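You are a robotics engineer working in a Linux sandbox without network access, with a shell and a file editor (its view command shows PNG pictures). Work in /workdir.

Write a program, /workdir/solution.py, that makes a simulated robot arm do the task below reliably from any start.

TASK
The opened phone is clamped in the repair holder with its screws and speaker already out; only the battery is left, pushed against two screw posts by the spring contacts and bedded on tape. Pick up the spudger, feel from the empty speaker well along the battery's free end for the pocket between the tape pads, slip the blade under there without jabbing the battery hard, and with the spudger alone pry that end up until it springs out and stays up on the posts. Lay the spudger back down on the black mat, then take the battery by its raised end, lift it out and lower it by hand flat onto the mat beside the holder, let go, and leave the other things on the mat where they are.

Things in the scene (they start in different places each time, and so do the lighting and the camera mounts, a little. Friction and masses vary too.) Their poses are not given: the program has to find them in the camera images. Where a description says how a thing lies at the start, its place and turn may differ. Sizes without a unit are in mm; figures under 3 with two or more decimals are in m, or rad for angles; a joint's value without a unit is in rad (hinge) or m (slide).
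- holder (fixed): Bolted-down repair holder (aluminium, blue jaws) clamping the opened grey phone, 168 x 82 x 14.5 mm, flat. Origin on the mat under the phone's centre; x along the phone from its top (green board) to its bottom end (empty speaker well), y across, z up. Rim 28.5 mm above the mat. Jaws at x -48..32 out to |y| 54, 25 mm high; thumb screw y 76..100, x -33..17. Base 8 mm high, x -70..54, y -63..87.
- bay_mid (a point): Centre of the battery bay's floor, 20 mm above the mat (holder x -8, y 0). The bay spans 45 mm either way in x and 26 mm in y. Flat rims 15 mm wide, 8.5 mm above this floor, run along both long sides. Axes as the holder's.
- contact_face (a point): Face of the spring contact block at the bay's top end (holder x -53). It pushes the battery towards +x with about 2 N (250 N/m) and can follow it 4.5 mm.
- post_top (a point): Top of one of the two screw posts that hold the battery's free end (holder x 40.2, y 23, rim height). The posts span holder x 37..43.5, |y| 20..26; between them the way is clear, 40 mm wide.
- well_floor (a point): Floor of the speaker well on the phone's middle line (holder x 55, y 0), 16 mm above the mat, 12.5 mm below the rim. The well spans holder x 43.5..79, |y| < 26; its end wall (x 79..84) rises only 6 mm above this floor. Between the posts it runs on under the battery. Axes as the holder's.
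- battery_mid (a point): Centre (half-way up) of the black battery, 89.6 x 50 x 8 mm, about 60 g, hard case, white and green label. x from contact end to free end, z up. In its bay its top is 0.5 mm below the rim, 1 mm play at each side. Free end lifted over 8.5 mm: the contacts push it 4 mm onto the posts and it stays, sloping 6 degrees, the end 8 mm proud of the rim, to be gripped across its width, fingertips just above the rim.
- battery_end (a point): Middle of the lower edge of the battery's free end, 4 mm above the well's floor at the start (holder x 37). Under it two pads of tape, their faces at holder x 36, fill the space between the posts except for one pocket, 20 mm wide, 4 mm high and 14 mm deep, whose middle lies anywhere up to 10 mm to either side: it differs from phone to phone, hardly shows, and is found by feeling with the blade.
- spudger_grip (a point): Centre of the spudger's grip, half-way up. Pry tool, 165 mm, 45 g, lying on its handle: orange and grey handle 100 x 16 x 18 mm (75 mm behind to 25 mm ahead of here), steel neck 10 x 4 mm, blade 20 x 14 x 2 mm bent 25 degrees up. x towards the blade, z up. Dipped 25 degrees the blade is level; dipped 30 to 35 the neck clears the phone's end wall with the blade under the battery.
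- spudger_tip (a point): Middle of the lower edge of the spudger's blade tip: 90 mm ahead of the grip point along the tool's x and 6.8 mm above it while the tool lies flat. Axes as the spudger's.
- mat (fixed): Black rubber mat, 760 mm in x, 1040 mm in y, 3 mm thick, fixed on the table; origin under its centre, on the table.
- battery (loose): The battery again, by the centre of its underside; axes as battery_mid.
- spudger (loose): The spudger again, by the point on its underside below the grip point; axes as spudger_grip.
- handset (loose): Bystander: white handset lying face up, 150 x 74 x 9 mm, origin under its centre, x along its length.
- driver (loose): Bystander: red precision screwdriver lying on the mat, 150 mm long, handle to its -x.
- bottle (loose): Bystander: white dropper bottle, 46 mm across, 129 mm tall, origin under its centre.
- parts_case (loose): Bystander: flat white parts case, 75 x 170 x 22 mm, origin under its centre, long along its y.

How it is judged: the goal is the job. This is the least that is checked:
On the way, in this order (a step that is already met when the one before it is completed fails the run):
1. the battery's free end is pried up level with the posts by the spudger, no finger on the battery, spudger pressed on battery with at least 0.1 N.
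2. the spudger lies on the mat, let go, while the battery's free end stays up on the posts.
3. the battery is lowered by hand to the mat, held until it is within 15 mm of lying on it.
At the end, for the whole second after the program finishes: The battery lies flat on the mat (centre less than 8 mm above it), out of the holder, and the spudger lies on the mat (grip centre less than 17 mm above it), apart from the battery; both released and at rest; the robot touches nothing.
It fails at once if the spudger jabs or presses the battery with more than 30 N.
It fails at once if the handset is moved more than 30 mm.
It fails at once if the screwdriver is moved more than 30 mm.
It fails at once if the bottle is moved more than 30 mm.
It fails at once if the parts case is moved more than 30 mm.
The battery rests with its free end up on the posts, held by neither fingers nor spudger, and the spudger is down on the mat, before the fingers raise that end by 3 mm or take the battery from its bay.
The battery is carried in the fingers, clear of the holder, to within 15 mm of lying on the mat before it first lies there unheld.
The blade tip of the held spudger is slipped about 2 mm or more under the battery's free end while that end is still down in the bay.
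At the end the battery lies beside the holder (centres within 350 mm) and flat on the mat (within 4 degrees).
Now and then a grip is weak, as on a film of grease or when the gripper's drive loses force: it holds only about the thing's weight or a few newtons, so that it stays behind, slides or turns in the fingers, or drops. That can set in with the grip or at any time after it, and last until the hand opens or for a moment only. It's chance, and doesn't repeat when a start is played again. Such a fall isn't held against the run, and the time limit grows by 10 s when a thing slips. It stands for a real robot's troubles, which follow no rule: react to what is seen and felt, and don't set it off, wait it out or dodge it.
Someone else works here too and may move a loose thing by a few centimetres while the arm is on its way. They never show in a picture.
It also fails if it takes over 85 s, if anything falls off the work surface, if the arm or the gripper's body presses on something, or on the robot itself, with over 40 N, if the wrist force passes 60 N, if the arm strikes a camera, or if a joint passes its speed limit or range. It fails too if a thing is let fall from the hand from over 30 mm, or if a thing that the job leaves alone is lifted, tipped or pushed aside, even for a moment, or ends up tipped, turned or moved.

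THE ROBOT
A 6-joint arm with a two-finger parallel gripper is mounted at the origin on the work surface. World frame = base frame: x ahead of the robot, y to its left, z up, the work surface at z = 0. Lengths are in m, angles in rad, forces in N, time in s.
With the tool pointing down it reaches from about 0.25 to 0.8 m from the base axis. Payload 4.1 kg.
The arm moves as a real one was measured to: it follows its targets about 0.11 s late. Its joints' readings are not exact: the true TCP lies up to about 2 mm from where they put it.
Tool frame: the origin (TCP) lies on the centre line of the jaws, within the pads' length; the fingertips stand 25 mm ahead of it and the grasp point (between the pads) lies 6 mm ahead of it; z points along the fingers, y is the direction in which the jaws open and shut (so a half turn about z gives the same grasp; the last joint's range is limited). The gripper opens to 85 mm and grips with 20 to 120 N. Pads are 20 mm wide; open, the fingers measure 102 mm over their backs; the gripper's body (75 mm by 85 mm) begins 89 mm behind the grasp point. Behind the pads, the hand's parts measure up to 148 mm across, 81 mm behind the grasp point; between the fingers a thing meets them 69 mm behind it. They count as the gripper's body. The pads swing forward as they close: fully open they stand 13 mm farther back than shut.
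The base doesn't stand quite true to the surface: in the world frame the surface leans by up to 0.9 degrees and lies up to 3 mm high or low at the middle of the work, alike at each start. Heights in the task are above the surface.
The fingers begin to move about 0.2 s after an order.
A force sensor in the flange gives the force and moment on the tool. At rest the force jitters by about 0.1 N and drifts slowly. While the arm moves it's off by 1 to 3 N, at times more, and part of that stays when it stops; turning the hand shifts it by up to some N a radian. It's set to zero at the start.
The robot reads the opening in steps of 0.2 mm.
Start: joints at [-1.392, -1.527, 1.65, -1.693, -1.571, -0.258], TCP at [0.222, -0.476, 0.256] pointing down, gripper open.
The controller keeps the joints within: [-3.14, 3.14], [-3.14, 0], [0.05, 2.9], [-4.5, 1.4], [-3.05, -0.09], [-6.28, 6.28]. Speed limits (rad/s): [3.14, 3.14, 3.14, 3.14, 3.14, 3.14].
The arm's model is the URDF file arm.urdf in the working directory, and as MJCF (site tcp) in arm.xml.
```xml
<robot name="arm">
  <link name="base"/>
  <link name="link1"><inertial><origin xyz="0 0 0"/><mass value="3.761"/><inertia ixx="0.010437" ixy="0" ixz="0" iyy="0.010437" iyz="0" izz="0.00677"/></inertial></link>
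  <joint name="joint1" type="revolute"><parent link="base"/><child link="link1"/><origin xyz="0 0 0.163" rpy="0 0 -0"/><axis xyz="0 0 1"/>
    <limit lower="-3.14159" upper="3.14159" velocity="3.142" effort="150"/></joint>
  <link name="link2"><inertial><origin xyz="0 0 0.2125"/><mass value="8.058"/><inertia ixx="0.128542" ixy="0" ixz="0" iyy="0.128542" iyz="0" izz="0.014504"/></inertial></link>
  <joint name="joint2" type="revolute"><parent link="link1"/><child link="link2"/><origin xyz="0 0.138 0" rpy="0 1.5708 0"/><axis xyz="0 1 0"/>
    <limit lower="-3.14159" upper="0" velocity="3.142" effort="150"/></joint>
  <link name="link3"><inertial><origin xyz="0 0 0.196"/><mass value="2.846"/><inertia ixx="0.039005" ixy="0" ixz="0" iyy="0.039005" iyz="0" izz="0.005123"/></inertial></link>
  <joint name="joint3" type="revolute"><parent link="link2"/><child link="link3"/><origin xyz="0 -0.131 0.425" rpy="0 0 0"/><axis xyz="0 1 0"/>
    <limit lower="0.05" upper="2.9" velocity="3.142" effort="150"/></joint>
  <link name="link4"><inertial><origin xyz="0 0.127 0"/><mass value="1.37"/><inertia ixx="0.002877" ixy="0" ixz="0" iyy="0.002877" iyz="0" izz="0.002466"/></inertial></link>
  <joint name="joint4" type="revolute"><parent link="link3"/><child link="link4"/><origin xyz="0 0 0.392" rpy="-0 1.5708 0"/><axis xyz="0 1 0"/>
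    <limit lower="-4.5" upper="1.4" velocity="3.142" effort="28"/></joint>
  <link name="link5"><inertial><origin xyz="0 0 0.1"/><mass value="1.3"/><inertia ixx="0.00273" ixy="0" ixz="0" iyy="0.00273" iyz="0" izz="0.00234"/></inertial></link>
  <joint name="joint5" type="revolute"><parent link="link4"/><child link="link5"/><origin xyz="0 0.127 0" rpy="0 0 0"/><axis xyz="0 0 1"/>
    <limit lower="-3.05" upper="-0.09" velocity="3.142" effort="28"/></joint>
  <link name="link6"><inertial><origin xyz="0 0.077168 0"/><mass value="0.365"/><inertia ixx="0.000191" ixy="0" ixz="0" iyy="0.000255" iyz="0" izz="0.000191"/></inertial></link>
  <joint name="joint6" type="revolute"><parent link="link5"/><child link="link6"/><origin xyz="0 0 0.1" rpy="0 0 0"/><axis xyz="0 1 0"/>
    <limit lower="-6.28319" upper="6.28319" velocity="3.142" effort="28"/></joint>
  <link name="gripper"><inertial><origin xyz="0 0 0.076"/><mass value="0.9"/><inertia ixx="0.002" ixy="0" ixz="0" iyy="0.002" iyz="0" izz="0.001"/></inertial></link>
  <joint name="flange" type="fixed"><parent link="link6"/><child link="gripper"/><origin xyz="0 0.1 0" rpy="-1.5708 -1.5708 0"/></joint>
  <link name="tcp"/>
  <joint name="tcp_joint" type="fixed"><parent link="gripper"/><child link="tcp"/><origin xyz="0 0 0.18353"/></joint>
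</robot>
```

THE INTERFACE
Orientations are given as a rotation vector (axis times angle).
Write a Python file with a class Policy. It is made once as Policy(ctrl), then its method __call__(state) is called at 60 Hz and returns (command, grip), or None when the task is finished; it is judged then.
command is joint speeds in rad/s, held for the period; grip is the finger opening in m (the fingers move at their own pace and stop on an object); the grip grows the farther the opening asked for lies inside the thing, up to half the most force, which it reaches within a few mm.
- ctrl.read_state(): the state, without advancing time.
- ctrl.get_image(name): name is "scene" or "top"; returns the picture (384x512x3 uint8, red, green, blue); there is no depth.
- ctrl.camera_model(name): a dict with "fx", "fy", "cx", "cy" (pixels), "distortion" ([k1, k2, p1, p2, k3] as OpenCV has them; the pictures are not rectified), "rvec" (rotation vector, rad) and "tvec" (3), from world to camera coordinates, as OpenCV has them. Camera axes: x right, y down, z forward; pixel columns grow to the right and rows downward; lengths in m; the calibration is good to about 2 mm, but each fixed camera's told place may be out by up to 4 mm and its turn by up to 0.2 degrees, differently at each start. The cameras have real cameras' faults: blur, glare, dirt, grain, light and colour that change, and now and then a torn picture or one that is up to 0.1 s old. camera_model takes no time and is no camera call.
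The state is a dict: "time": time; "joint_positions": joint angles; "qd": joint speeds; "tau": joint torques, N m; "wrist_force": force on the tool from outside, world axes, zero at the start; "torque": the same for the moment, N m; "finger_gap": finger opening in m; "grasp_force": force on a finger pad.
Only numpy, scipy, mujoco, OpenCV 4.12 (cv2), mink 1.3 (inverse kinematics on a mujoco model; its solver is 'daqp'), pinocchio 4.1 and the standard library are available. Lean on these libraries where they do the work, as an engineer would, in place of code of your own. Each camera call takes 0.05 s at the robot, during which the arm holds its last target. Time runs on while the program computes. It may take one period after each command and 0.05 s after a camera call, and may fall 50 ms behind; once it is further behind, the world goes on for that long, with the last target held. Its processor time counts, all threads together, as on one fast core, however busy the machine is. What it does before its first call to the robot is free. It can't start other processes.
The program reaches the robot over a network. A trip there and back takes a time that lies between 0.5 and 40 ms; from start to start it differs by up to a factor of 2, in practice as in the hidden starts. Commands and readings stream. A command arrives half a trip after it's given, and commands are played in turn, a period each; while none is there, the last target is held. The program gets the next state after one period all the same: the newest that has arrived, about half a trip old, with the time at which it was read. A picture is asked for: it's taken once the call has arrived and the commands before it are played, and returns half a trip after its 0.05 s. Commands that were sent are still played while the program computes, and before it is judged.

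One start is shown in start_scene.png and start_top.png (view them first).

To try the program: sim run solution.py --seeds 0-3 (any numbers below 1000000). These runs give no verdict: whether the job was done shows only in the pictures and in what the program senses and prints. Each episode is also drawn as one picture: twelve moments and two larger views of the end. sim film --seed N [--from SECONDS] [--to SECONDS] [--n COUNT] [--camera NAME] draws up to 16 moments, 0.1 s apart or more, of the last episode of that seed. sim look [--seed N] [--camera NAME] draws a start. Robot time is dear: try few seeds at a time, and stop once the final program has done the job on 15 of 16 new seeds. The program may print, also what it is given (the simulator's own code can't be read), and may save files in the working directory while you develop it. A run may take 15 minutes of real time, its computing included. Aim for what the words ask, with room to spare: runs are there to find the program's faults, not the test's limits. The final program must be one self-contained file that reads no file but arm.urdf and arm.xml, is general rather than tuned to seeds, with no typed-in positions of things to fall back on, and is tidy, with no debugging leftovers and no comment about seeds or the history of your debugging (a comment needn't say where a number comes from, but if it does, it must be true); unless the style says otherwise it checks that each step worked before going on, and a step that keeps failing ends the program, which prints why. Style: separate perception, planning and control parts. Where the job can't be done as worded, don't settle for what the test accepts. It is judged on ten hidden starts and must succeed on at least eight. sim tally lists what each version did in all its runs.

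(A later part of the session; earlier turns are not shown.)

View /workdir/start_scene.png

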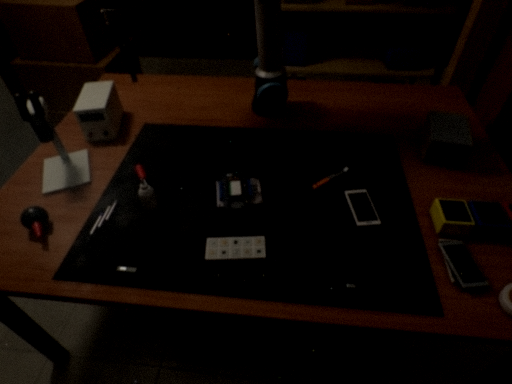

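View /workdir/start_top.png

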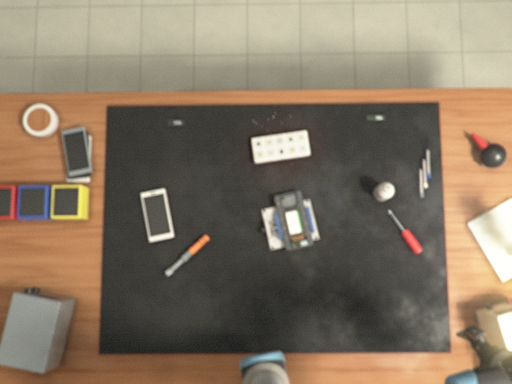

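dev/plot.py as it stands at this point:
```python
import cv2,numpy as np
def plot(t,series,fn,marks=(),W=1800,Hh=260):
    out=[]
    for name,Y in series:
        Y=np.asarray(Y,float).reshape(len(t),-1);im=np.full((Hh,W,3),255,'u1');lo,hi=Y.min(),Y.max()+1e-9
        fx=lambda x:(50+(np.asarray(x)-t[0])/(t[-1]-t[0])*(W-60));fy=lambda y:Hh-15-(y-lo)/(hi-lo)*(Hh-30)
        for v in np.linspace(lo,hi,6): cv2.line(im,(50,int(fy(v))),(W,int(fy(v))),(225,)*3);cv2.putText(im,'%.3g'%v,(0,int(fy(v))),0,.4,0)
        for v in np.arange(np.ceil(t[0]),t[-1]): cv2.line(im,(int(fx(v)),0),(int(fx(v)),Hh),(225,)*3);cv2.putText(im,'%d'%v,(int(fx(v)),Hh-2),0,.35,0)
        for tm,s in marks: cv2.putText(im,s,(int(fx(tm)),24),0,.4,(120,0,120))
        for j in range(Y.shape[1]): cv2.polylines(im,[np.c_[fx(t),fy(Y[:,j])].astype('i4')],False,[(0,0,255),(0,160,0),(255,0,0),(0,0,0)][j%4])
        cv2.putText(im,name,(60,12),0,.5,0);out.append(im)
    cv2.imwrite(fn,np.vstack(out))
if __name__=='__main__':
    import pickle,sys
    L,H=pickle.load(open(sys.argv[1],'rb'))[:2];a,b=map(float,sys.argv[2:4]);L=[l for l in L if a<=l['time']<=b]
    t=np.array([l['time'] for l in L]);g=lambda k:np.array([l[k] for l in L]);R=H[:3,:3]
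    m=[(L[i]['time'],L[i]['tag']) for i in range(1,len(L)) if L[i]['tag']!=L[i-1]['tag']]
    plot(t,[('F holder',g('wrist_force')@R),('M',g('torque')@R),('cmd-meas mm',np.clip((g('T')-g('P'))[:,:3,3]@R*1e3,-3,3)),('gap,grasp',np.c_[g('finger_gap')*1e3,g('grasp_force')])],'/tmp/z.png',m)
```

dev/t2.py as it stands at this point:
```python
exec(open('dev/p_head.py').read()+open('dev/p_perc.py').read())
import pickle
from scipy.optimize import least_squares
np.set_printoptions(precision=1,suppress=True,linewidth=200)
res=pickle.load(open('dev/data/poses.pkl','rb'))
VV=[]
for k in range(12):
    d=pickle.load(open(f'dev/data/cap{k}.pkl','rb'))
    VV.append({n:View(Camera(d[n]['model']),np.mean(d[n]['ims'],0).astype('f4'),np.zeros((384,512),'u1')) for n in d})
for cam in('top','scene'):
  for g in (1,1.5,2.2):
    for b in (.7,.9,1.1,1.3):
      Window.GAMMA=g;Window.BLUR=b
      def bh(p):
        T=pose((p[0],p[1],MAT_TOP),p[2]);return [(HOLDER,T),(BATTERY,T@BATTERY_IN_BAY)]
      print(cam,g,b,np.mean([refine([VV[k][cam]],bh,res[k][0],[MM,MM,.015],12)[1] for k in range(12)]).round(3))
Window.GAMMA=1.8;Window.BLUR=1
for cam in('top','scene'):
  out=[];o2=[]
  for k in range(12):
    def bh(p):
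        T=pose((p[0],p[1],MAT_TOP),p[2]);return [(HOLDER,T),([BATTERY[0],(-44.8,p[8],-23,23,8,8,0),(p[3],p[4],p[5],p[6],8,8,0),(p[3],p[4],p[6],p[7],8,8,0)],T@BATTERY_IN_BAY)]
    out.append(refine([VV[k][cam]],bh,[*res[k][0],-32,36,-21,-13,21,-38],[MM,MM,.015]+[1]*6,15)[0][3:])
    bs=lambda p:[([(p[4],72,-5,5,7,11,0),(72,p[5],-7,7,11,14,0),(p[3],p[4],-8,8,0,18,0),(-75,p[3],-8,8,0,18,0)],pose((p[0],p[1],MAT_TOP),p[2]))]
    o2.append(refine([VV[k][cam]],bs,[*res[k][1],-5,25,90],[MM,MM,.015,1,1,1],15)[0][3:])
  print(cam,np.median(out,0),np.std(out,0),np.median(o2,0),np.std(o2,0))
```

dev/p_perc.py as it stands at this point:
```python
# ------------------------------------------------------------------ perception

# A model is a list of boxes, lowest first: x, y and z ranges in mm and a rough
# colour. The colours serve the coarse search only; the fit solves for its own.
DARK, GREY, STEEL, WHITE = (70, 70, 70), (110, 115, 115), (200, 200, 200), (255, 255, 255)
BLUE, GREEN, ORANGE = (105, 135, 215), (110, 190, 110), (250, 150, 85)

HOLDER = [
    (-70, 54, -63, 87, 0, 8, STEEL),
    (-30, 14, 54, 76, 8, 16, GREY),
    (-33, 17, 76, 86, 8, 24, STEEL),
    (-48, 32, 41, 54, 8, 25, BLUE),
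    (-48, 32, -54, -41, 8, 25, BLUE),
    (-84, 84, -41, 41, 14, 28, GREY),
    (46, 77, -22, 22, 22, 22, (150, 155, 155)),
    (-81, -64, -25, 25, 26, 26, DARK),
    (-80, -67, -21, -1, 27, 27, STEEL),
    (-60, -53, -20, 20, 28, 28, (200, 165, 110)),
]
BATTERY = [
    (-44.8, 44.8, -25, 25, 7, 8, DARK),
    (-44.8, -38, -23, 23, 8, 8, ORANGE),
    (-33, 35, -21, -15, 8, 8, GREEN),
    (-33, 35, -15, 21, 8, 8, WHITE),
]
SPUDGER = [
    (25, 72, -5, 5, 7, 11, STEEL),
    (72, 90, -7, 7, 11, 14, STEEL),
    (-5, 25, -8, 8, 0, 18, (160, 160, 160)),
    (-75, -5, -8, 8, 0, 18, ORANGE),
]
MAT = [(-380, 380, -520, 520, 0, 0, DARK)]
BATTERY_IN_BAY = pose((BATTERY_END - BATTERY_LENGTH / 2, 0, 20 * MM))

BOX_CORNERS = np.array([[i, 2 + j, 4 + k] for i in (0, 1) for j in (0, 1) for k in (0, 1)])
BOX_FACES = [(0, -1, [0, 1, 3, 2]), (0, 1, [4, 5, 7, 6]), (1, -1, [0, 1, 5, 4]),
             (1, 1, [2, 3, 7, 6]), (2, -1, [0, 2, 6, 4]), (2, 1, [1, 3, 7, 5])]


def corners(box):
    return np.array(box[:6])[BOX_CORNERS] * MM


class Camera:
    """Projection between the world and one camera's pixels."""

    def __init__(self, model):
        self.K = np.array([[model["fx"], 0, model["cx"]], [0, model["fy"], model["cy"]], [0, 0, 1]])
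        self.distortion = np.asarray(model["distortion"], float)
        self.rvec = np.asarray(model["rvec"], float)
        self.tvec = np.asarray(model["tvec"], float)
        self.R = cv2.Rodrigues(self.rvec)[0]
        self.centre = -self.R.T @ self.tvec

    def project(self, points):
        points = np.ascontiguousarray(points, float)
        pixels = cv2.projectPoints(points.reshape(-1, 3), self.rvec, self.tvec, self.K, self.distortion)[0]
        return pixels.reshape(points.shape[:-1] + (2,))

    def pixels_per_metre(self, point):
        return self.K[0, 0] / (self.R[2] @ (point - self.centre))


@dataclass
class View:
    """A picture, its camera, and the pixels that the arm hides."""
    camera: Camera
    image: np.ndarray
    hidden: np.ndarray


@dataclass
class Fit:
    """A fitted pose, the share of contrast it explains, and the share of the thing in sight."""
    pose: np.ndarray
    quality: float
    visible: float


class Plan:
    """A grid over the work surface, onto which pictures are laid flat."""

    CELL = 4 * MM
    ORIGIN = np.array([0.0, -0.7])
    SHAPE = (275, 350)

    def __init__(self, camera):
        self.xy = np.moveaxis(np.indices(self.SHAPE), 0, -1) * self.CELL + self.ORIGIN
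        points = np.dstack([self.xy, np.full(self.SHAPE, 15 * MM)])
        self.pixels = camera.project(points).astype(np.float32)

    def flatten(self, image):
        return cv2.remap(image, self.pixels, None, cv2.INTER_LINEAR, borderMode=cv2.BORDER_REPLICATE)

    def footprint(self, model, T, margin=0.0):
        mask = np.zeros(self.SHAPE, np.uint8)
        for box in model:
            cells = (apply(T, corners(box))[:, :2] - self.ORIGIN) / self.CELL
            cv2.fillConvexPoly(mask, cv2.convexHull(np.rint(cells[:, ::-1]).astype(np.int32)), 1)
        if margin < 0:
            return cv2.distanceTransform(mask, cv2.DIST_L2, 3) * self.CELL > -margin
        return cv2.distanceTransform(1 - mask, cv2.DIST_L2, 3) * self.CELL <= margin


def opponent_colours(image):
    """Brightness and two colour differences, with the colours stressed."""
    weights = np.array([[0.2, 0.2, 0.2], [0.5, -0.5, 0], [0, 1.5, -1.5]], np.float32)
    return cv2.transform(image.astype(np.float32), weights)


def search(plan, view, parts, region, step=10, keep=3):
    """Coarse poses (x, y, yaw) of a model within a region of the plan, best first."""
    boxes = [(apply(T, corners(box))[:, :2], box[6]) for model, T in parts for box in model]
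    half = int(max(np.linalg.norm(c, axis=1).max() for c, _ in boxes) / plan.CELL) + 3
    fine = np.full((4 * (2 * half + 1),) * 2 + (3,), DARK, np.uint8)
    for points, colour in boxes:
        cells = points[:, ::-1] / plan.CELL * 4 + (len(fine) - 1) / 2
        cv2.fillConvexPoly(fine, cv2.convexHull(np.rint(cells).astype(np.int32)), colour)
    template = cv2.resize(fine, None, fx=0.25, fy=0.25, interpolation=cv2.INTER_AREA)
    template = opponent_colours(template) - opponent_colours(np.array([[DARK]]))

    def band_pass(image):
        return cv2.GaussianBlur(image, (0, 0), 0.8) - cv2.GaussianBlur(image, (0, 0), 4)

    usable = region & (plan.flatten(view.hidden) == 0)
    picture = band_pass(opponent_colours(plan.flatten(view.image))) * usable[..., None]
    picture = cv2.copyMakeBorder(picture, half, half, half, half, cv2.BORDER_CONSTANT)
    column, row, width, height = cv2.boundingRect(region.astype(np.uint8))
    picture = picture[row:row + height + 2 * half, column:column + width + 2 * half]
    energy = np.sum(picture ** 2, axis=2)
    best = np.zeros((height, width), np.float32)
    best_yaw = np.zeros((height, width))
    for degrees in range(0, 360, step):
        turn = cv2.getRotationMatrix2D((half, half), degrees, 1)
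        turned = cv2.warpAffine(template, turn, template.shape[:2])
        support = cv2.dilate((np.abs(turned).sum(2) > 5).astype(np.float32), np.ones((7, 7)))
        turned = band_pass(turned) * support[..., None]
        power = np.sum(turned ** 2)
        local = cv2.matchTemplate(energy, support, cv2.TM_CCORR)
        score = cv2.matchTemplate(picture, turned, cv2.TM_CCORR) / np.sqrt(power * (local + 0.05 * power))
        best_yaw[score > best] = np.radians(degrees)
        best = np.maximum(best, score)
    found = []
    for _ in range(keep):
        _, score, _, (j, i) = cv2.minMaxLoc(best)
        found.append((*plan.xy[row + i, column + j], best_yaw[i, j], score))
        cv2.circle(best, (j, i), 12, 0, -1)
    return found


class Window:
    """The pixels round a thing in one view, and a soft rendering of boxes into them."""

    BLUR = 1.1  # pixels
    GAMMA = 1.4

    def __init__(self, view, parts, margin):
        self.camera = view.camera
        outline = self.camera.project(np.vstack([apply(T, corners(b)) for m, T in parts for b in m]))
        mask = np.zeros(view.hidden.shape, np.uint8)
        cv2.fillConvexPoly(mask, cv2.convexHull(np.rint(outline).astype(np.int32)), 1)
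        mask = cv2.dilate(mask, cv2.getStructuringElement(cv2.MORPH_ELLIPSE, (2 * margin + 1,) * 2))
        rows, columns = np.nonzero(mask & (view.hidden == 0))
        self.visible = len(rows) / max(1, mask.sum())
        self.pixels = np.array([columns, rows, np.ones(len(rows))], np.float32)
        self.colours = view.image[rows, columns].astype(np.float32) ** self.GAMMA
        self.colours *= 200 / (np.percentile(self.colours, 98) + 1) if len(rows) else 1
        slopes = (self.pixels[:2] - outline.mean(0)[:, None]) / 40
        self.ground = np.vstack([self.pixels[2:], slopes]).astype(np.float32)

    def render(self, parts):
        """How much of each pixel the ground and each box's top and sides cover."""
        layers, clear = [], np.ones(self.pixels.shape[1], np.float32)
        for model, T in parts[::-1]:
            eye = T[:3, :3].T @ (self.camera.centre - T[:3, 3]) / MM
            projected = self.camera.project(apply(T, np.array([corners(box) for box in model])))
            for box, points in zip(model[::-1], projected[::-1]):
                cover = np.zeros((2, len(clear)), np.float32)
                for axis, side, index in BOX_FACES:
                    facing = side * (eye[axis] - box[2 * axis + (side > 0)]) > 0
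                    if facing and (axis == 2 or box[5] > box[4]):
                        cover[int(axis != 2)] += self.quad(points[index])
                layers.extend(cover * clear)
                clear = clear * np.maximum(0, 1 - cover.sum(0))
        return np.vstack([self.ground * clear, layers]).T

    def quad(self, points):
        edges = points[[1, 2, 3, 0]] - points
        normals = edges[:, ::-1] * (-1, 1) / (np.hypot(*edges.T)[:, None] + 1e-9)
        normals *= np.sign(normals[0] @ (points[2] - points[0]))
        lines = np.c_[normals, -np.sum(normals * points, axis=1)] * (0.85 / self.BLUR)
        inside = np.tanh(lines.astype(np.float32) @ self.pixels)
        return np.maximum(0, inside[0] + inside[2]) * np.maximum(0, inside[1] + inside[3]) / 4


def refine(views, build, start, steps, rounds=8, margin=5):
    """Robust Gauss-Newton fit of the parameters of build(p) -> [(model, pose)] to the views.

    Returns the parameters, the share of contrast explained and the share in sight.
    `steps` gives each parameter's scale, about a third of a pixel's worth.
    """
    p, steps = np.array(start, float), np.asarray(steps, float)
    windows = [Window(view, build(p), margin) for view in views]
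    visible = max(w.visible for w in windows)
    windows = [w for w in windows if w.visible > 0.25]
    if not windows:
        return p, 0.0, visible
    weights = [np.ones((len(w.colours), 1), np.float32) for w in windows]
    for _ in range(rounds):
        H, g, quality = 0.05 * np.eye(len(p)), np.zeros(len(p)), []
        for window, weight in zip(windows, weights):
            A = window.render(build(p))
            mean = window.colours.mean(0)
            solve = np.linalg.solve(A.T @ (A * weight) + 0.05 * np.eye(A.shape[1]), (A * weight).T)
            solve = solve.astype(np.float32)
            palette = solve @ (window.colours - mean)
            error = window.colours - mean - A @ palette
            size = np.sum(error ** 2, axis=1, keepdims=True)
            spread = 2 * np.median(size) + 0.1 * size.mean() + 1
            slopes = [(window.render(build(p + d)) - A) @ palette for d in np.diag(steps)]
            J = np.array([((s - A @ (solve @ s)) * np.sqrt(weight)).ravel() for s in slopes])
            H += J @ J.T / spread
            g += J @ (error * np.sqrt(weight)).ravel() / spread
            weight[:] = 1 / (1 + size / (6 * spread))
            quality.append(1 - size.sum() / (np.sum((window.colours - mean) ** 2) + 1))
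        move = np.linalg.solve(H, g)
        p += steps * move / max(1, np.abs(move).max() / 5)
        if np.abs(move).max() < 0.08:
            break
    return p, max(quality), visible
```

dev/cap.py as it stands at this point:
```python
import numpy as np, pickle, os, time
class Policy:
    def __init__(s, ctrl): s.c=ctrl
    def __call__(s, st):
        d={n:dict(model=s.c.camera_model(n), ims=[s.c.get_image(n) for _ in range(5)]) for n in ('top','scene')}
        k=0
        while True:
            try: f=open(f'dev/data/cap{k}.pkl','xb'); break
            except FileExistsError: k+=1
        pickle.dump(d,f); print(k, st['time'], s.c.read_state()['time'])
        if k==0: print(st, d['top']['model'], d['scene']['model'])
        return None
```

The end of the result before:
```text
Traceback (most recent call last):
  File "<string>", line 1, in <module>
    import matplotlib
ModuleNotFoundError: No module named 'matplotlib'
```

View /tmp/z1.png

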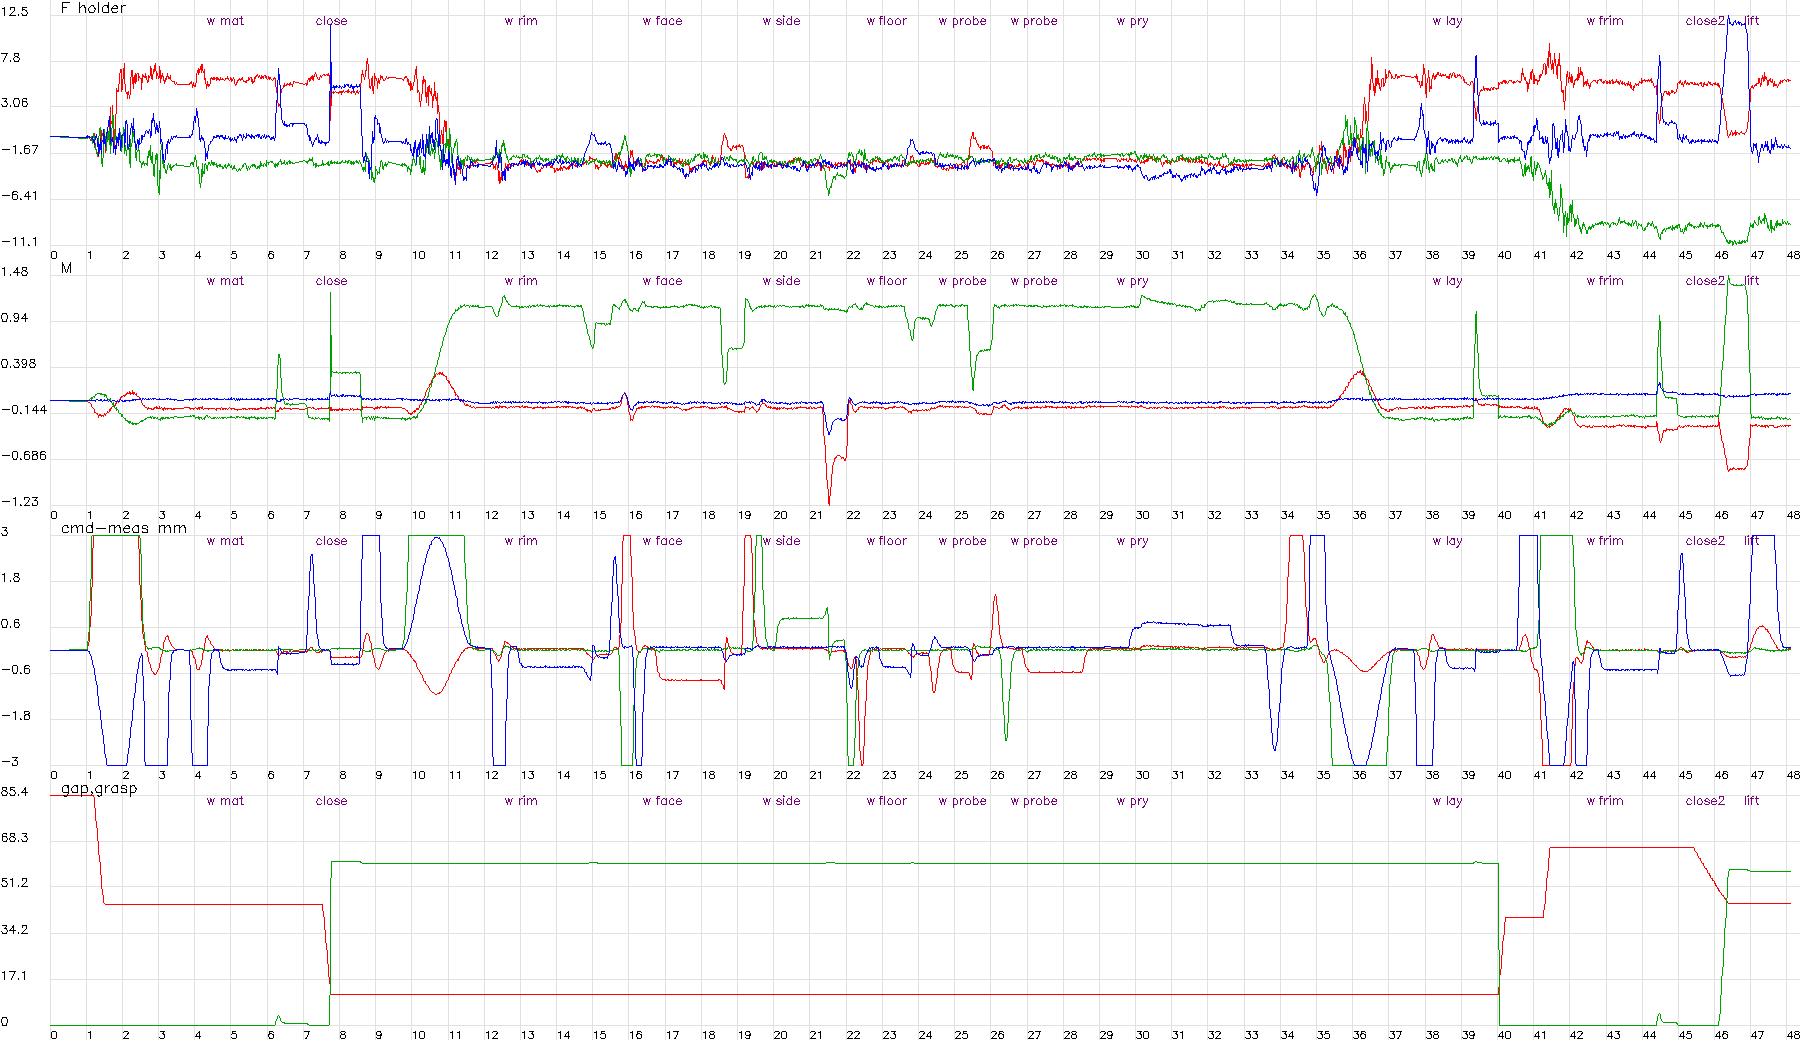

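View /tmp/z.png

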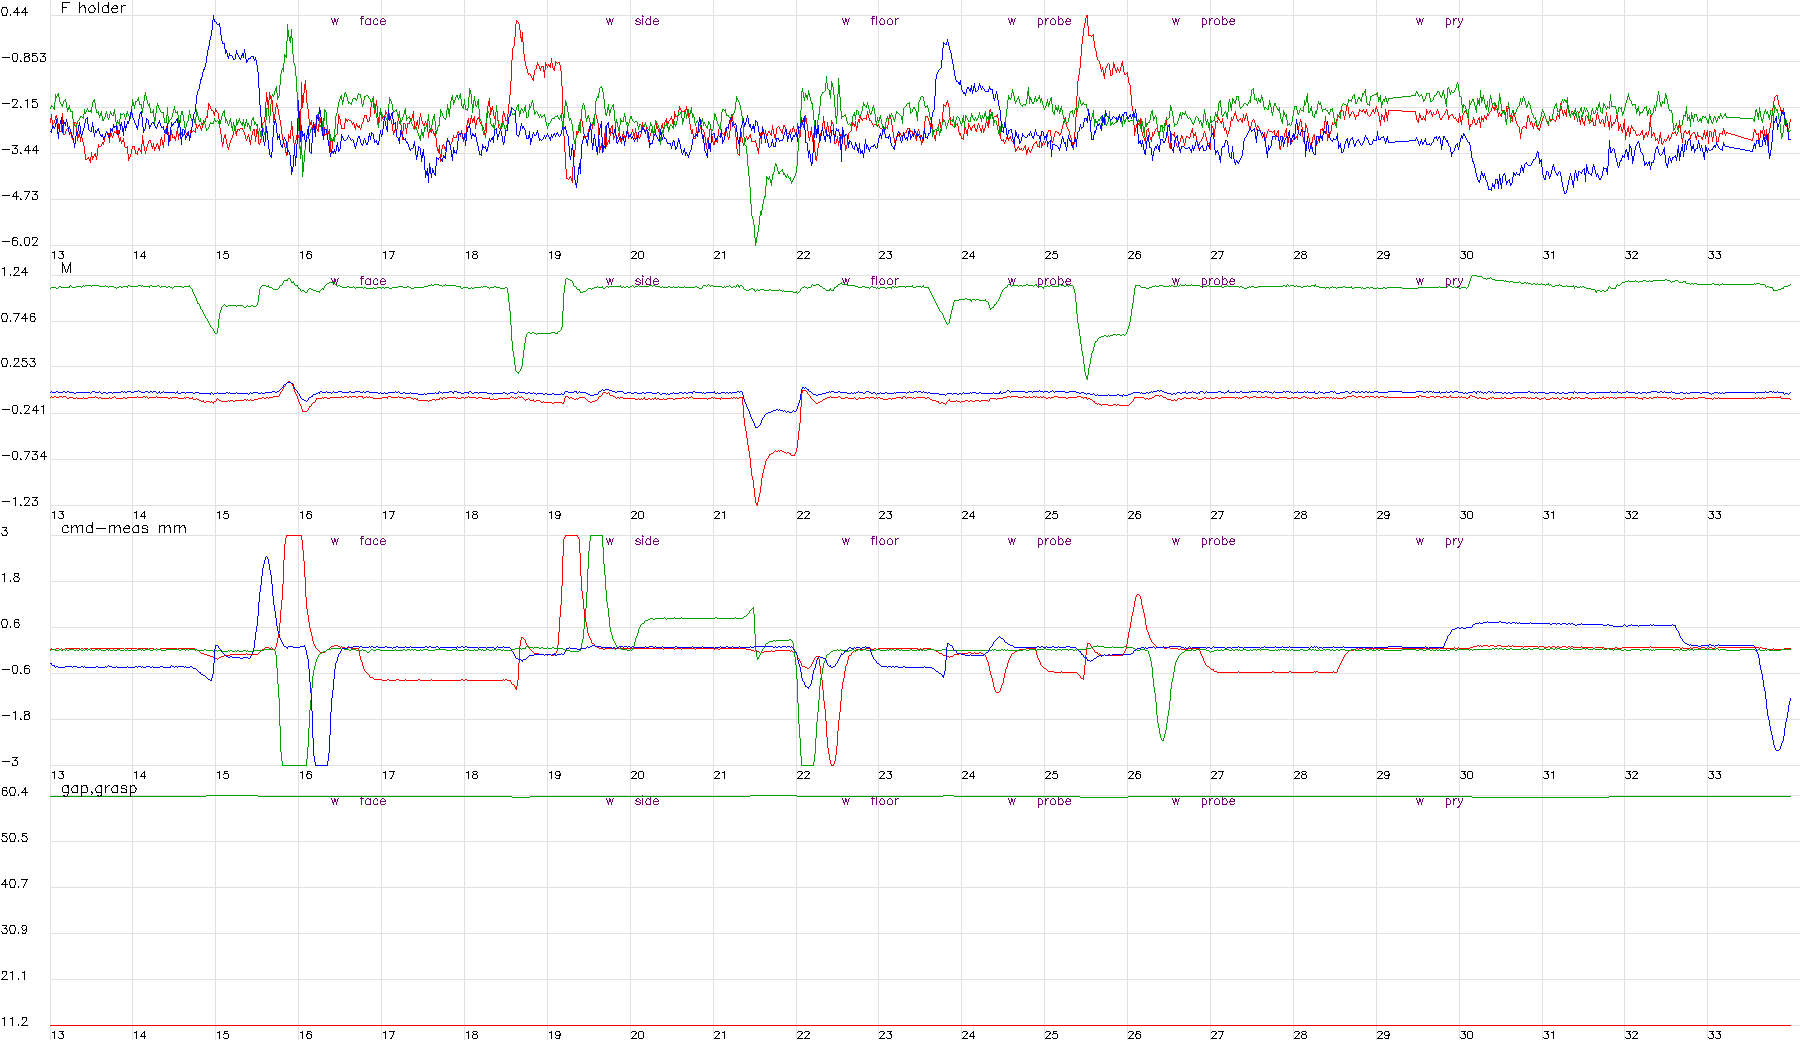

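```bash
cd /workdir; cat > dev/t3.py <<'E'
exec(open('dev/x.py').read())
L,H,ims=pickle.load(open('dev/data/x_53.pkl','rb'));K=Kinematics();out=[]
for d,q,gap in ims[1:]:
    T=K.forward(q)
    for n in ('top','scene'):
        c=Camera(d[n]['model']);u=c.project(T[:3,3][None])[0];im=np.mean(d[n]['ims'],0).astype('f4')
        if n=='scene': im=255*(im/255)**.6
        out.append(cv2.resize(cv2.getRectSubPix(im,(110,110),tuple(map(float,u))),None,fx=4,fy=4,interpolation=cv2.INTER_CUBIC))
cv2.imwrite('/tmp/z.png',np.vstack([np.hstack(out[r*4:r*4+4]) for r in range(4)])[...,::-1].clip(0,255).astype('u1'))
E
python dev/t3.py
```

View /tmp/z.png

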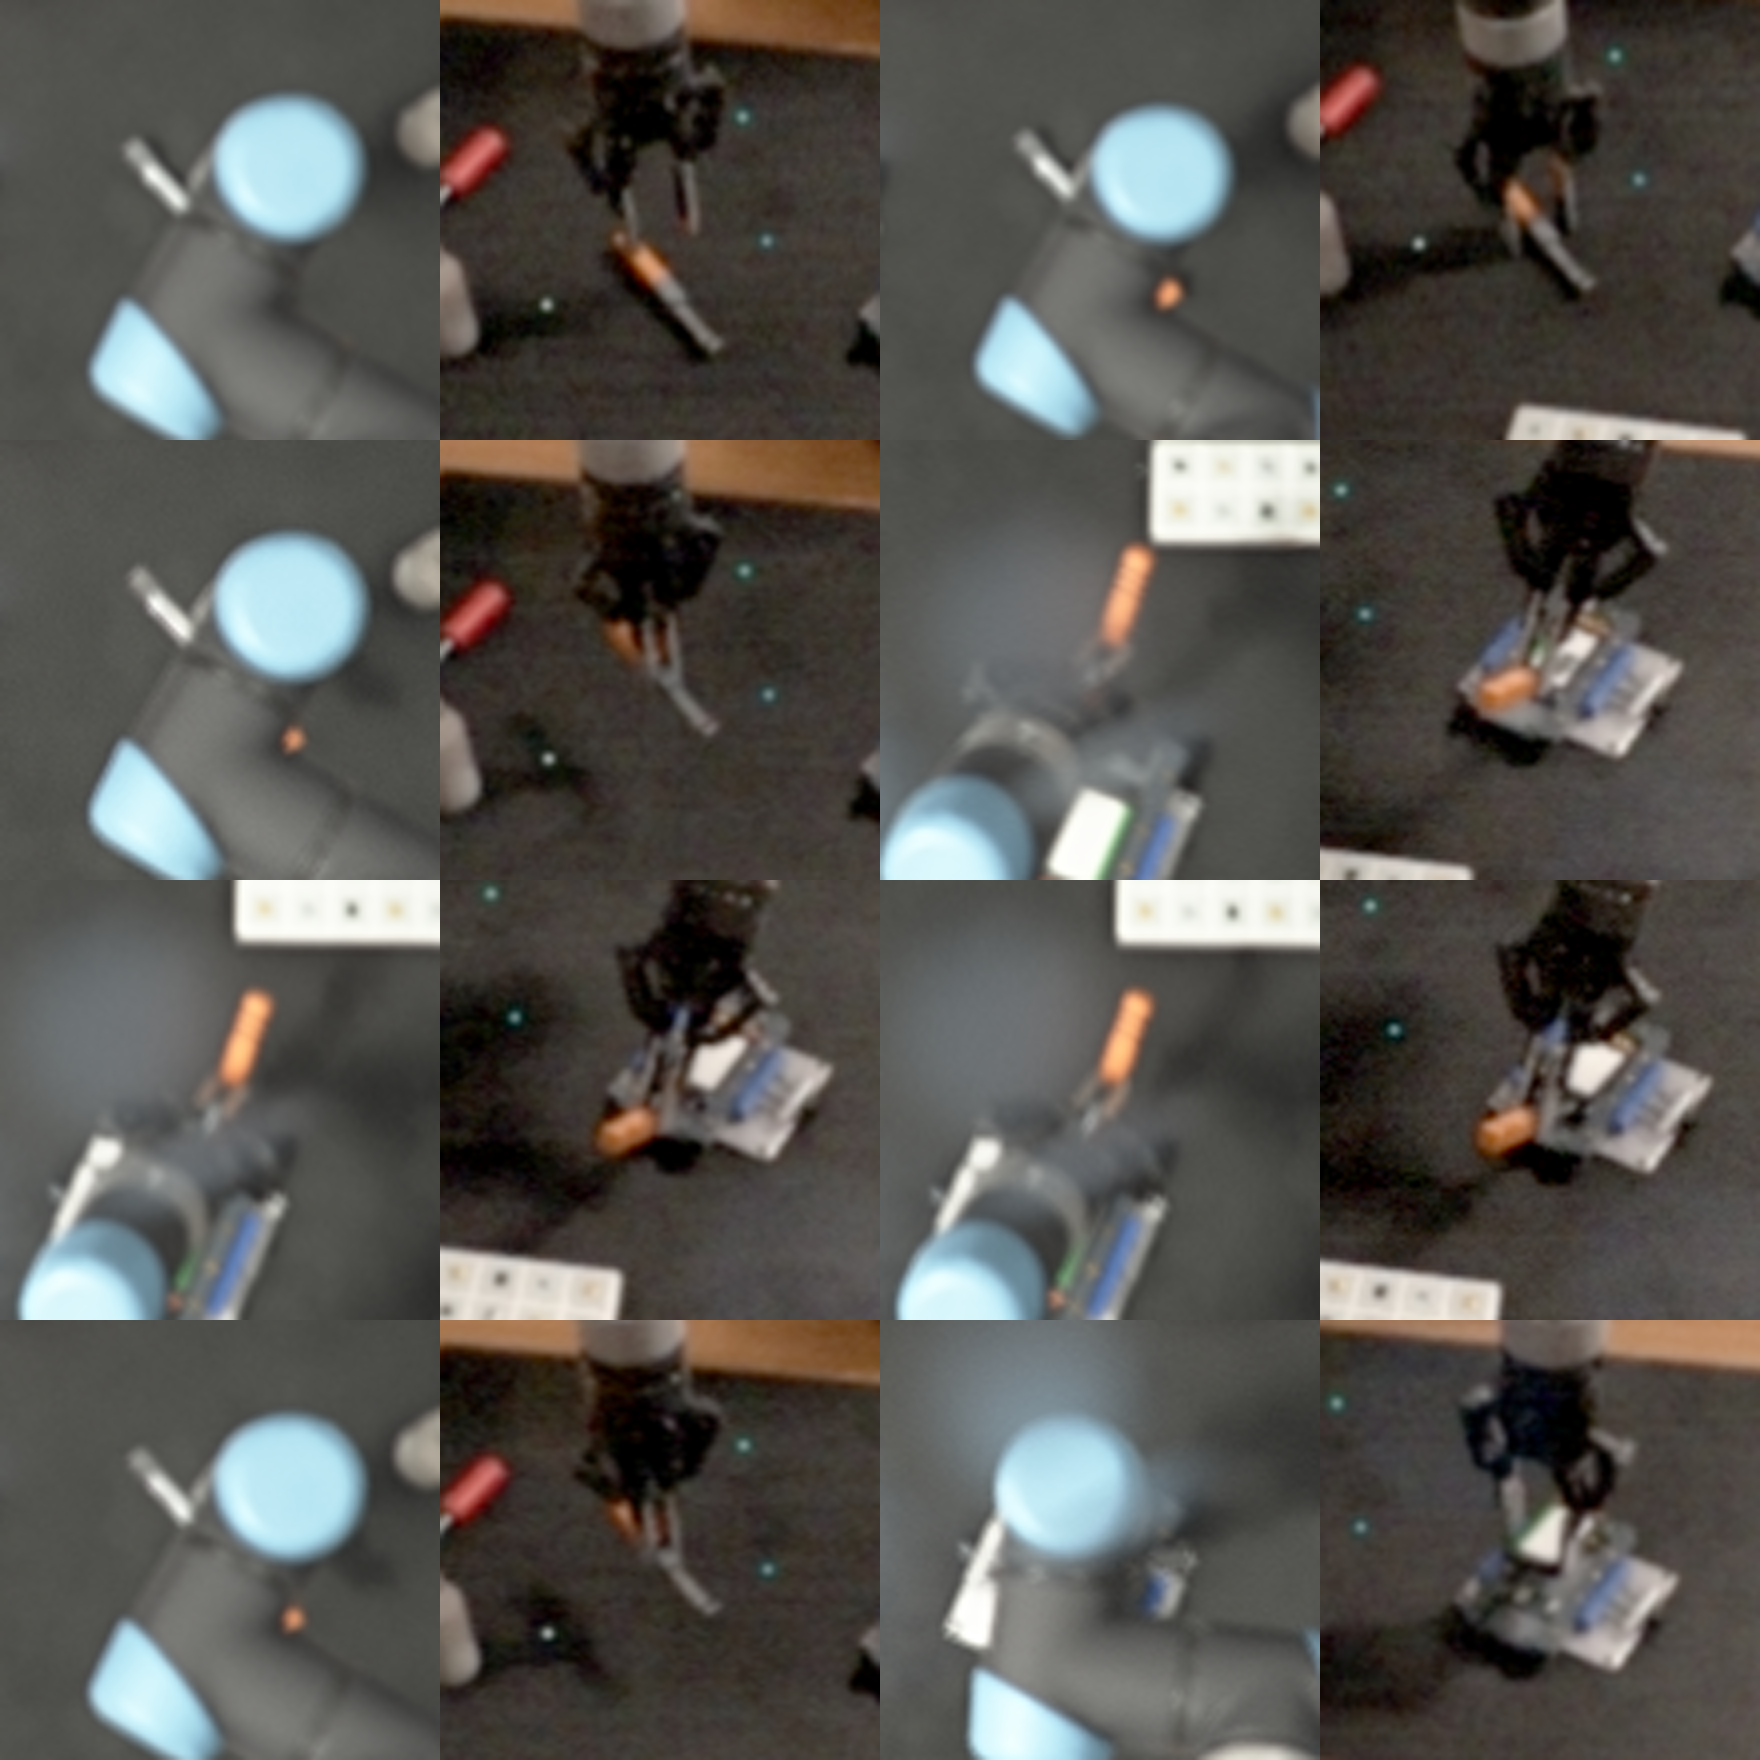

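```bash
cd /workdir; python - <<'E'
s=open('dev/p_perc.py').read()
s=s.replace('''@dataclass
class Fit:
    """A fitted pose, the share of contrast it explains, and the share of the thing in sight."""
    pose: np.ndarray
    quality: float
    visible: float


''','')
s=s.replace('''    hidden: np.ndarray

''','''    hidden: np.ndarray

    def colour(self, T, xs, ys, z):
        """Median colour at a grid of points, given in mm in the frame T."""
        points = apply(T, np.array([(x, y, z) for x in xs for y in ys]) * MM)
        pixels = self.camera.project(points).astype(np.float32)[None]
        return np.median(cv2.remap(self.image, pixels, None, cv2.INTER_LINEAR)[0], axis=0)

''',1)
s=s.replace('''    def footprint(''','''    def sample(self, grid, points):
        cells = np.rint((points[..., :2] - self.ORIGIN) / self.CELL).astype(int)
        cells = np.clip(cells, 0, np.array(self.SHAPE) - 1)
        return grid[cells[..., 0], cells[..., 1]]

    def disc(self, centre, radius):
        return np.linalg.norm(self.xy - centre[:2], axis=2) < radius

    def footprint(''')
s=s.replace('"""Coarse poses (x, y, yaw) of a model within a region of the plan, best first."""','"""Coarse matches ((x, y, yaw), score) of a model in a region of the plan, best first."""')
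s=s.replace("found.append((*plan.xy[row + i, column + j], best_yaw[i, j], score))","found.append(((*plan.xy[row + i, column + j], best_yaw[i, j]), score))")
s=s[:s.index('def refine(')]
s=s.replace("        self.visible = len(rows) / max(1, mask.sum())\n","        self.visible = len(rows) / max(1, mask.sum())\n")
s=s.replace("self.colours *= 200 / (np.percentile(self.colours, 98) + 1) if len(rows) else 1","self.colours *= 200 / self.colours.max(initial=1)")
s+='''def refine(view, parts, start, height, behind=()):
    """Robust Gauss-Newton fit of a level model's (x, y, yaw), solving for its colours too.

    Returns the pose and the share of the pixels' contrast that the model explains.
    """
    def placed(p):
        T = pose((p[0], p[1], height), p[2])
        return [(model, T @ offset) for model, offset in parts]

    def render(p):
        return window.render([*behind, *placed(p)])

    p, steps, quality = np.array(start, float), np.array([MM, MM, 0.015]), 0.0
    window = Window(view, placed(p), margin=5)
    weight = np.ones((len(window.colours), 1), np.float32)
    for _ in range(12 if window.visible > 0.4 else 0):
        A = render(p)
        colours = window.colours - window.colours.mean(0)
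        solve = np.linalg.solve(A.T @ (A * weight) + 0.05 * np.eye(A.shape[1]), (A * weight).T)
        palette = solve @ colours
        error = colours - A @ palette
        size = np.sum(error ** 2, axis=1, keepdims=True)
        quality = 1 - size.sum() / (np.sum(colours ** 2) + 1)
        slopes = [(render(p + step) - A) @ palette for step in np.diag(steps)]
        J = np.array([((s - A @ (solve @ s)) * np.sqrt(weight)).ravel() for s in slopes])
        move = np.linalg.solve(J @ J.T + np.eye(3), J @ (error * np.sqrt(weight)).ravel())
        p += steps * move / max(1, np.abs(move).max() / 5)
        weight = 1 / (1 + size / (12 * np.median(size) + 0.6 * size.mean() + 6))
        if np.abs(move).max() < 0.08:
            break
    return pose((p[0], p[1], height), p[2]), quality


def flat(T):
    return T[0, 3], T[1, 3], yaw_of(T)


class Perception:
    """Finds the mat, holder, spudger and battery, and maps what else lies on the mat."""

    def __init__(self, ctrl):
        self.ctrl = ctrl
        self.cameras = {name: Camera(ctrl.camera_model(name)) for name in ("top", "scene")}
        self.plan = Plan(self.cameras["top"])
        self.clutter = np.zeros(Plan.SHAPE, bool)
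        self.solid = np.zeros(Plan.SHAPE, bool)
        self.mat = self.holder = self.holder_area = self.battery_at_start = None

    def look(self, name, capsules, frames=3):
        """The median of a few frames, which drops grain and torn pictures."""
        camera = self.cameras[name]
        image = np.median([self.ctrl.get_image(name) for _ in range(frames)], axis=0).astype(np.float32)
        hidden = np.zeros(image.shape[:2], np.uint8)
        for a, b, radius in capsules:
            centres = np.linspace(a, b, 3 + int(2 * np.linalg.norm(b - a) / radius))
            for centre, pixel in zip(centres, np.rint(camera.project(centres))):
                size = int(np.ceil(radius * camera.pixels_per_metre(centre)))
                cv2.circle(hidden, (int(pixel[0]), int(pixel[1])), size, 1, -1)
        return View(camera, image, hidden)

    def find_fixtures(self, view):
        """Locates the mat by its pairs of opposite edges, and the holder on it."""
        red = cv2.GaussianBlur(self.plan.flatten(view.image[..., 0]), (0, 0), 1)
        centre = []
        for axis, size in enumerate((2 * MAT[0][1] * MM, 2 * MAT[0][3] * MM)):
            cells = round(size / Plan.CELL)
            edge = np.gradient(red, axis=axis).mean(axis=1 - axis)
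            first = np.argmax(np.maximum(0, -edge[:-cells]) * np.maximum(0, edge[cells:]))
            centre.append(Plan.ORIGIN[axis] + first * Plan.CELL + size / 2)
        self.mat = self.plan.footprint(MAT, pose((*centre, 0)), -20 * MM)

        parts = [(HOLDER, np.eye(4)), (BATTERY, BATTERY_IN_BAY)]
        (start, score), = search(self.plan, view, parts, self.mat, keep=1)
        holder, quality = refine(view, parts, start, MAT_TOP)
        if score < 0.45 or quality < 0.6:
            return False
        self.holder = holder
        self.holder_area = self.plan.footprint(HOLDER, holder, 10 * MM)
        self.battery_at_start = self.fit_battery(view, flat(holder @ BATTERY_IN_BAY))
        return self.battery_at_start is not None

    def on_holder(self, model, T):
        return bool(np.any(self.plan.footprint(model, T) & self.holder_area))

    def find_spudger(self, view, near=None):
        """The spudger's pose, or None. Its orange handle tells it from the red screwdriver."""
        parts = [(SPUDGER, np.eye(4))]
        regions = [self.mat] if near is None else [self.plan.disc(near, 0.12), self.mat]
        for region in regions:
            for start, score in search(self.plan, view, parts, region):
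                T = pose((*start[:2], MAT_TOP), start[2])
                behind = [(HOLDER, self.holder)] if self.on_holder(SPUDGER, T) else []
                T, quality = refine(view, parts, start, MAT_TOP, behind)
                r, g, b = view.colour(T, range(-65, -10, 6), (-2, 2), 18)
                collar = view.colour(T, (8, 13, 18), (-2, 2), 18)
                orange = r - b > 25 and 0.2 < (g - b) / (r - b) < 0.95
                if score > 0.35 and quality > 0.5 and orange and collar[0] - collar[2] < 0.5 * (r - b):
                    return T
        return None

    def sight_spudger(self, view, T):
        """The spudger's pose as one view has it, starting from T; None if it is not there."""
        seen, quality = refine(view, [(SPUDGER, np.eye(4))], flat(T), MAT_TOP)
        return seen if quality > 0.5 else None

    def fit_battery(self, view, start):
        """The battery's pose near a guess, or None if no white and green label lies there."""
        raised = self.plan.sample(self.holder_area, np.array(start))
        height = MAT_TOP + (BATTERY_IN_BAY[2, 3] if raised else 0)
        T, quality = refine(view, [(BATTERY, np.eye(4))], start, height, [(HOLDER, self.holder)])
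        xs = range(-24, 28, 8)
        white, stripe = view.colour(T, xs, (-5, 3, 11), 8), view.colour(T, xs, (-20, -18), 8)
        case = view.colour(T, xs, (27,), 8)
        green = stripe[1] - stripe[[0, 2]].mean() - (white[1] - white[[0, 2]].mean())
        return T if quality > 0.6 and white.mean() > case.mean() + 25 and green > 6 else None

    def find_battery(self, view, near):
        for region in (self.plan.disc(near, 0.1), self.mat):
            for start, _ in search(self.plan, view, [(BATTERY, np.eye(4))], region):
                T = self.fit_battery(view, start)
                if T is not None:
                    return T
        return None

    def battery_state(self, T):
        """'down' in its bay, 'up' on the posts, 'astray' on the holder, or on the 'mat'."""
        moved = np.linalg.inv(self.battery_at_start) @ T
        if abs(moved[1, 3]) < 4 * MM and abs(yaw_of(moved)) < 0.1 and abs(moved[0, 3]) < 15 * MM:
            return "up" if moved[0, 3] > BATTERY_SPRING / 2 else "down"
        return "astray" if self.on_holder([(-38, 38, -18, 18, 0, 0)], T) else "mat"

    def map_clutter(self, view, spudger=None):
        """Updates, where the view shows the mat, the cells that bystanders cover."""
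        picture = self.plan.flatten(view.image)
        ground = cv2.medianBlur(picture.astype(np.uint8), 51)
        smooth = cv2.GaussianBlur(picture, (0, 0), 1)
        contrast = (smooth - ground).max(axis=2)
        edges = (smooth - cv2.GaussianBlur(picture, (0, 0), 3)).max(axis=2)
        seen = self.plan.flatten(view.hidden) == 0
        free = self.mat & ~self.holder_area
        if spudger is not None:
            free &= ~self.plan.footprint(SPUDGER, spudger, 16 * MM)
        self.clutter[seen] = (free & (contrast > 30) & (edges > 10))[seen]
        self.solid[seen] = (free & (contrast > 35))[seen]

    def tall_things(self):
        """Cells of what may be the bottle: every thick blob too short to be handset or case."""
        disc = cv2.getStructuringElement(cv2.MORPH_ELLIPSE, (8, 8))
        thick = cv2.morphologyEx(self.solid.astype(np.uint8), cv2.MORPH_OPEN, disc)
        count, labels, stats, _ = cv2.connectedComponentsWithStats(thick)
        short = [i for i in range(1, count)
                 if stats[i, 2:4].max() * Plan.CELL < 0.13 and self.clutter[labels == i].any()]
        return np.isin(labels, short) if short else self.clutter


'''
open('dev/p_perc.py','w').write(s)
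E
cat > dev/t4.py <<'E'
exec(open('dev/p_head.py').read()+open('dev/p_perc.py').read())
import pickle,time
np.set_printoptions(precision=4,suppress=True,linewidth=200)
class C:
    def __init__(s,d): s.d=d;s.i=0
    def camera_model(s,n): return s.d[n]['model']
    def get_image(s,n): s.i+=1;return s.d[n]['ims'][s.i%len(s.d[n]['ims'])]
out=[]
for k in range(12):
    P=Perception(C(pickle.load(open(f'dev/data/cap{k}.pkl','rb'))));t=time.process_time()
    v=P.look('top',[]);ok=P.find_fixtures(v);S=P.find_spudger(v);P.map_clutter(v,S);t1=time.process_time()
    B=P.find_battery(v,P.holder[:3,3]);t2=time.process_time()
    s2=P.sight_spudger(P.look('scene',[]),S)
    print(k,ok,np.array(flat(P.holder)),np.array(flat(S)),P.battery_state(B),(np.linalg.inv(P.holder)@B)[:2,3]*1e3,s2 is not None and np.array(flat(s2))-flat(S),round(t1-t,2),round(t2-t1,2),S is not None and v.colour(S,range(-65,-10,6),(-2,2),18),v.colour(B,range(-24,28,8),(-20,-18),8))
    im=P.plan.flatten(v.image);im[~P.mat]*=.5;im[P.clutter]=(0,0,255);im[P.tall_things()]=(255,0,255);out.append(im)
cv2.imwrite('/tmp/z.png',np.vstack([np.hstack(out[r*4:r*4+4]) for r in range(3)])[...,::-1].astype('u1'))
E
OPENBLAS_NUM_THREADS=1 python dev/t4.py
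```

View /tmp/z.png

```text
0 True [ 0.5444 -0.0978  0.0727] [0.5702 0.1525 0.838 ] down [-6.891  -0.2442] [ 0.0015 -0.0005 -0.0056] 0.68 0.1 [254.9517 185.7139 123.9873] [142.3555 179.0303 134.0156]
1 True [ 0.5844  0.1622 -0.325 ] [ 0.5366 -0.1195  1.8815] down [-6.6862 -0.7584] [-0.0039  0.0024 -0.0048] 0.68 0.07 [253.9873 177.3643 107.1094] [158.6245 190.6641 143.6562]
2 True [ 0.5662 -0.115   0.364 ] [ 0.4033  0.171  -0.2627] down [-7.3818  1.1075] [ 0.0113 -0.0049  0.0095] 0.72 0.1 [255.     236.9062 167.8594] [214.6406 241.7227 215.6172]
3 True [ 0.5304  0.078  -0.3699] [ 0.5542 -0.17    0.756 ] down [-7.651   0.0048] [ 0.0015 -0.0012 -0.0077] 0.7 0.09 [253.6641 186.3223 121.6821] [136.7407 171.0522 133.415 ]
4 True [ 0.4396 -0.2335 -0.171 ] [ 0.5335  0.2267 -1.9888] down [-7.0665  1.253 ] [ 0.0009 -0.0032 -0.0007] 0.71 0.11 [255.     236.5225 194.8027] [197.4502 235.7881 210.8125]
5 True [ 0.5265  0.239  -0.096 ] [ 0.6503 -0.1665 -1.3734] down [-6.942   1.3411] [-0.0005 -0.0012  0.0085] 0.72 0.09 [251.1782 163.6738 107.0898] [196.2656 227.9209 180.3804]
6 True [ 0.6474  0.1342 -0.3325] [ 0.5156 -0.2244  0.7634] down [-7.1069 -0.053 ] [-0.005  -0.0042 -0.0006] 0.67 0.07 [248.2734 156.9292 104.707 ] [108.9014 134.8096  98.2031]
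7 True [ 0.548  -0.1993 -0.2075] [ 0.4126  0.2409 -1.6083] down [-7.4438 -0.3073] [ 0.004   0.0022 -0.012 ] 0.69 0.08 [253.9844 176.4424 111.25  ] [125.7402 164.4268 116.5029]
8 True [ 0.6032 -0.1934  0.2231] [ 0.4789 -0.4123  0.1873] down [-7.2435  1.504 ] [-0.0097 -0.0024  0.0195] 0.79 0.11 [255.     221.0762 202.7993] [237.4844 254.2827 234.1685]
9 True [0.4923 0.2099 0.2347] [ 0.4387 -0.0511  1.4307] down [-7.3957 -0.2595] [-0.0049 -0.0025 -0.0635] 0.7 0.09 [236.5493 148.7397  97.043 ] [150.7188 191.3516 141.875 ]
10 True [ 0.4858  0.0393 -0.2741] [ 0.4556 -0.1924  1.1903] down [-6.6474  1.4261] [ 0.0089  0.0041 -0.0158] 0.7 0.08 [255.     192.4668 132.8721] [195.001  220.3516 181.1133]
11 True [ 0.4669  0.0516 -0.3706] [ 0.3787 -0.1905 -1.5524] down [-6.8639  1.7934] [ 0.0073 -0.0033 -0.0182] 0.66 0.08 [255.     240.2539 203.0811] [217.7344 245.1025 215.7974]
```

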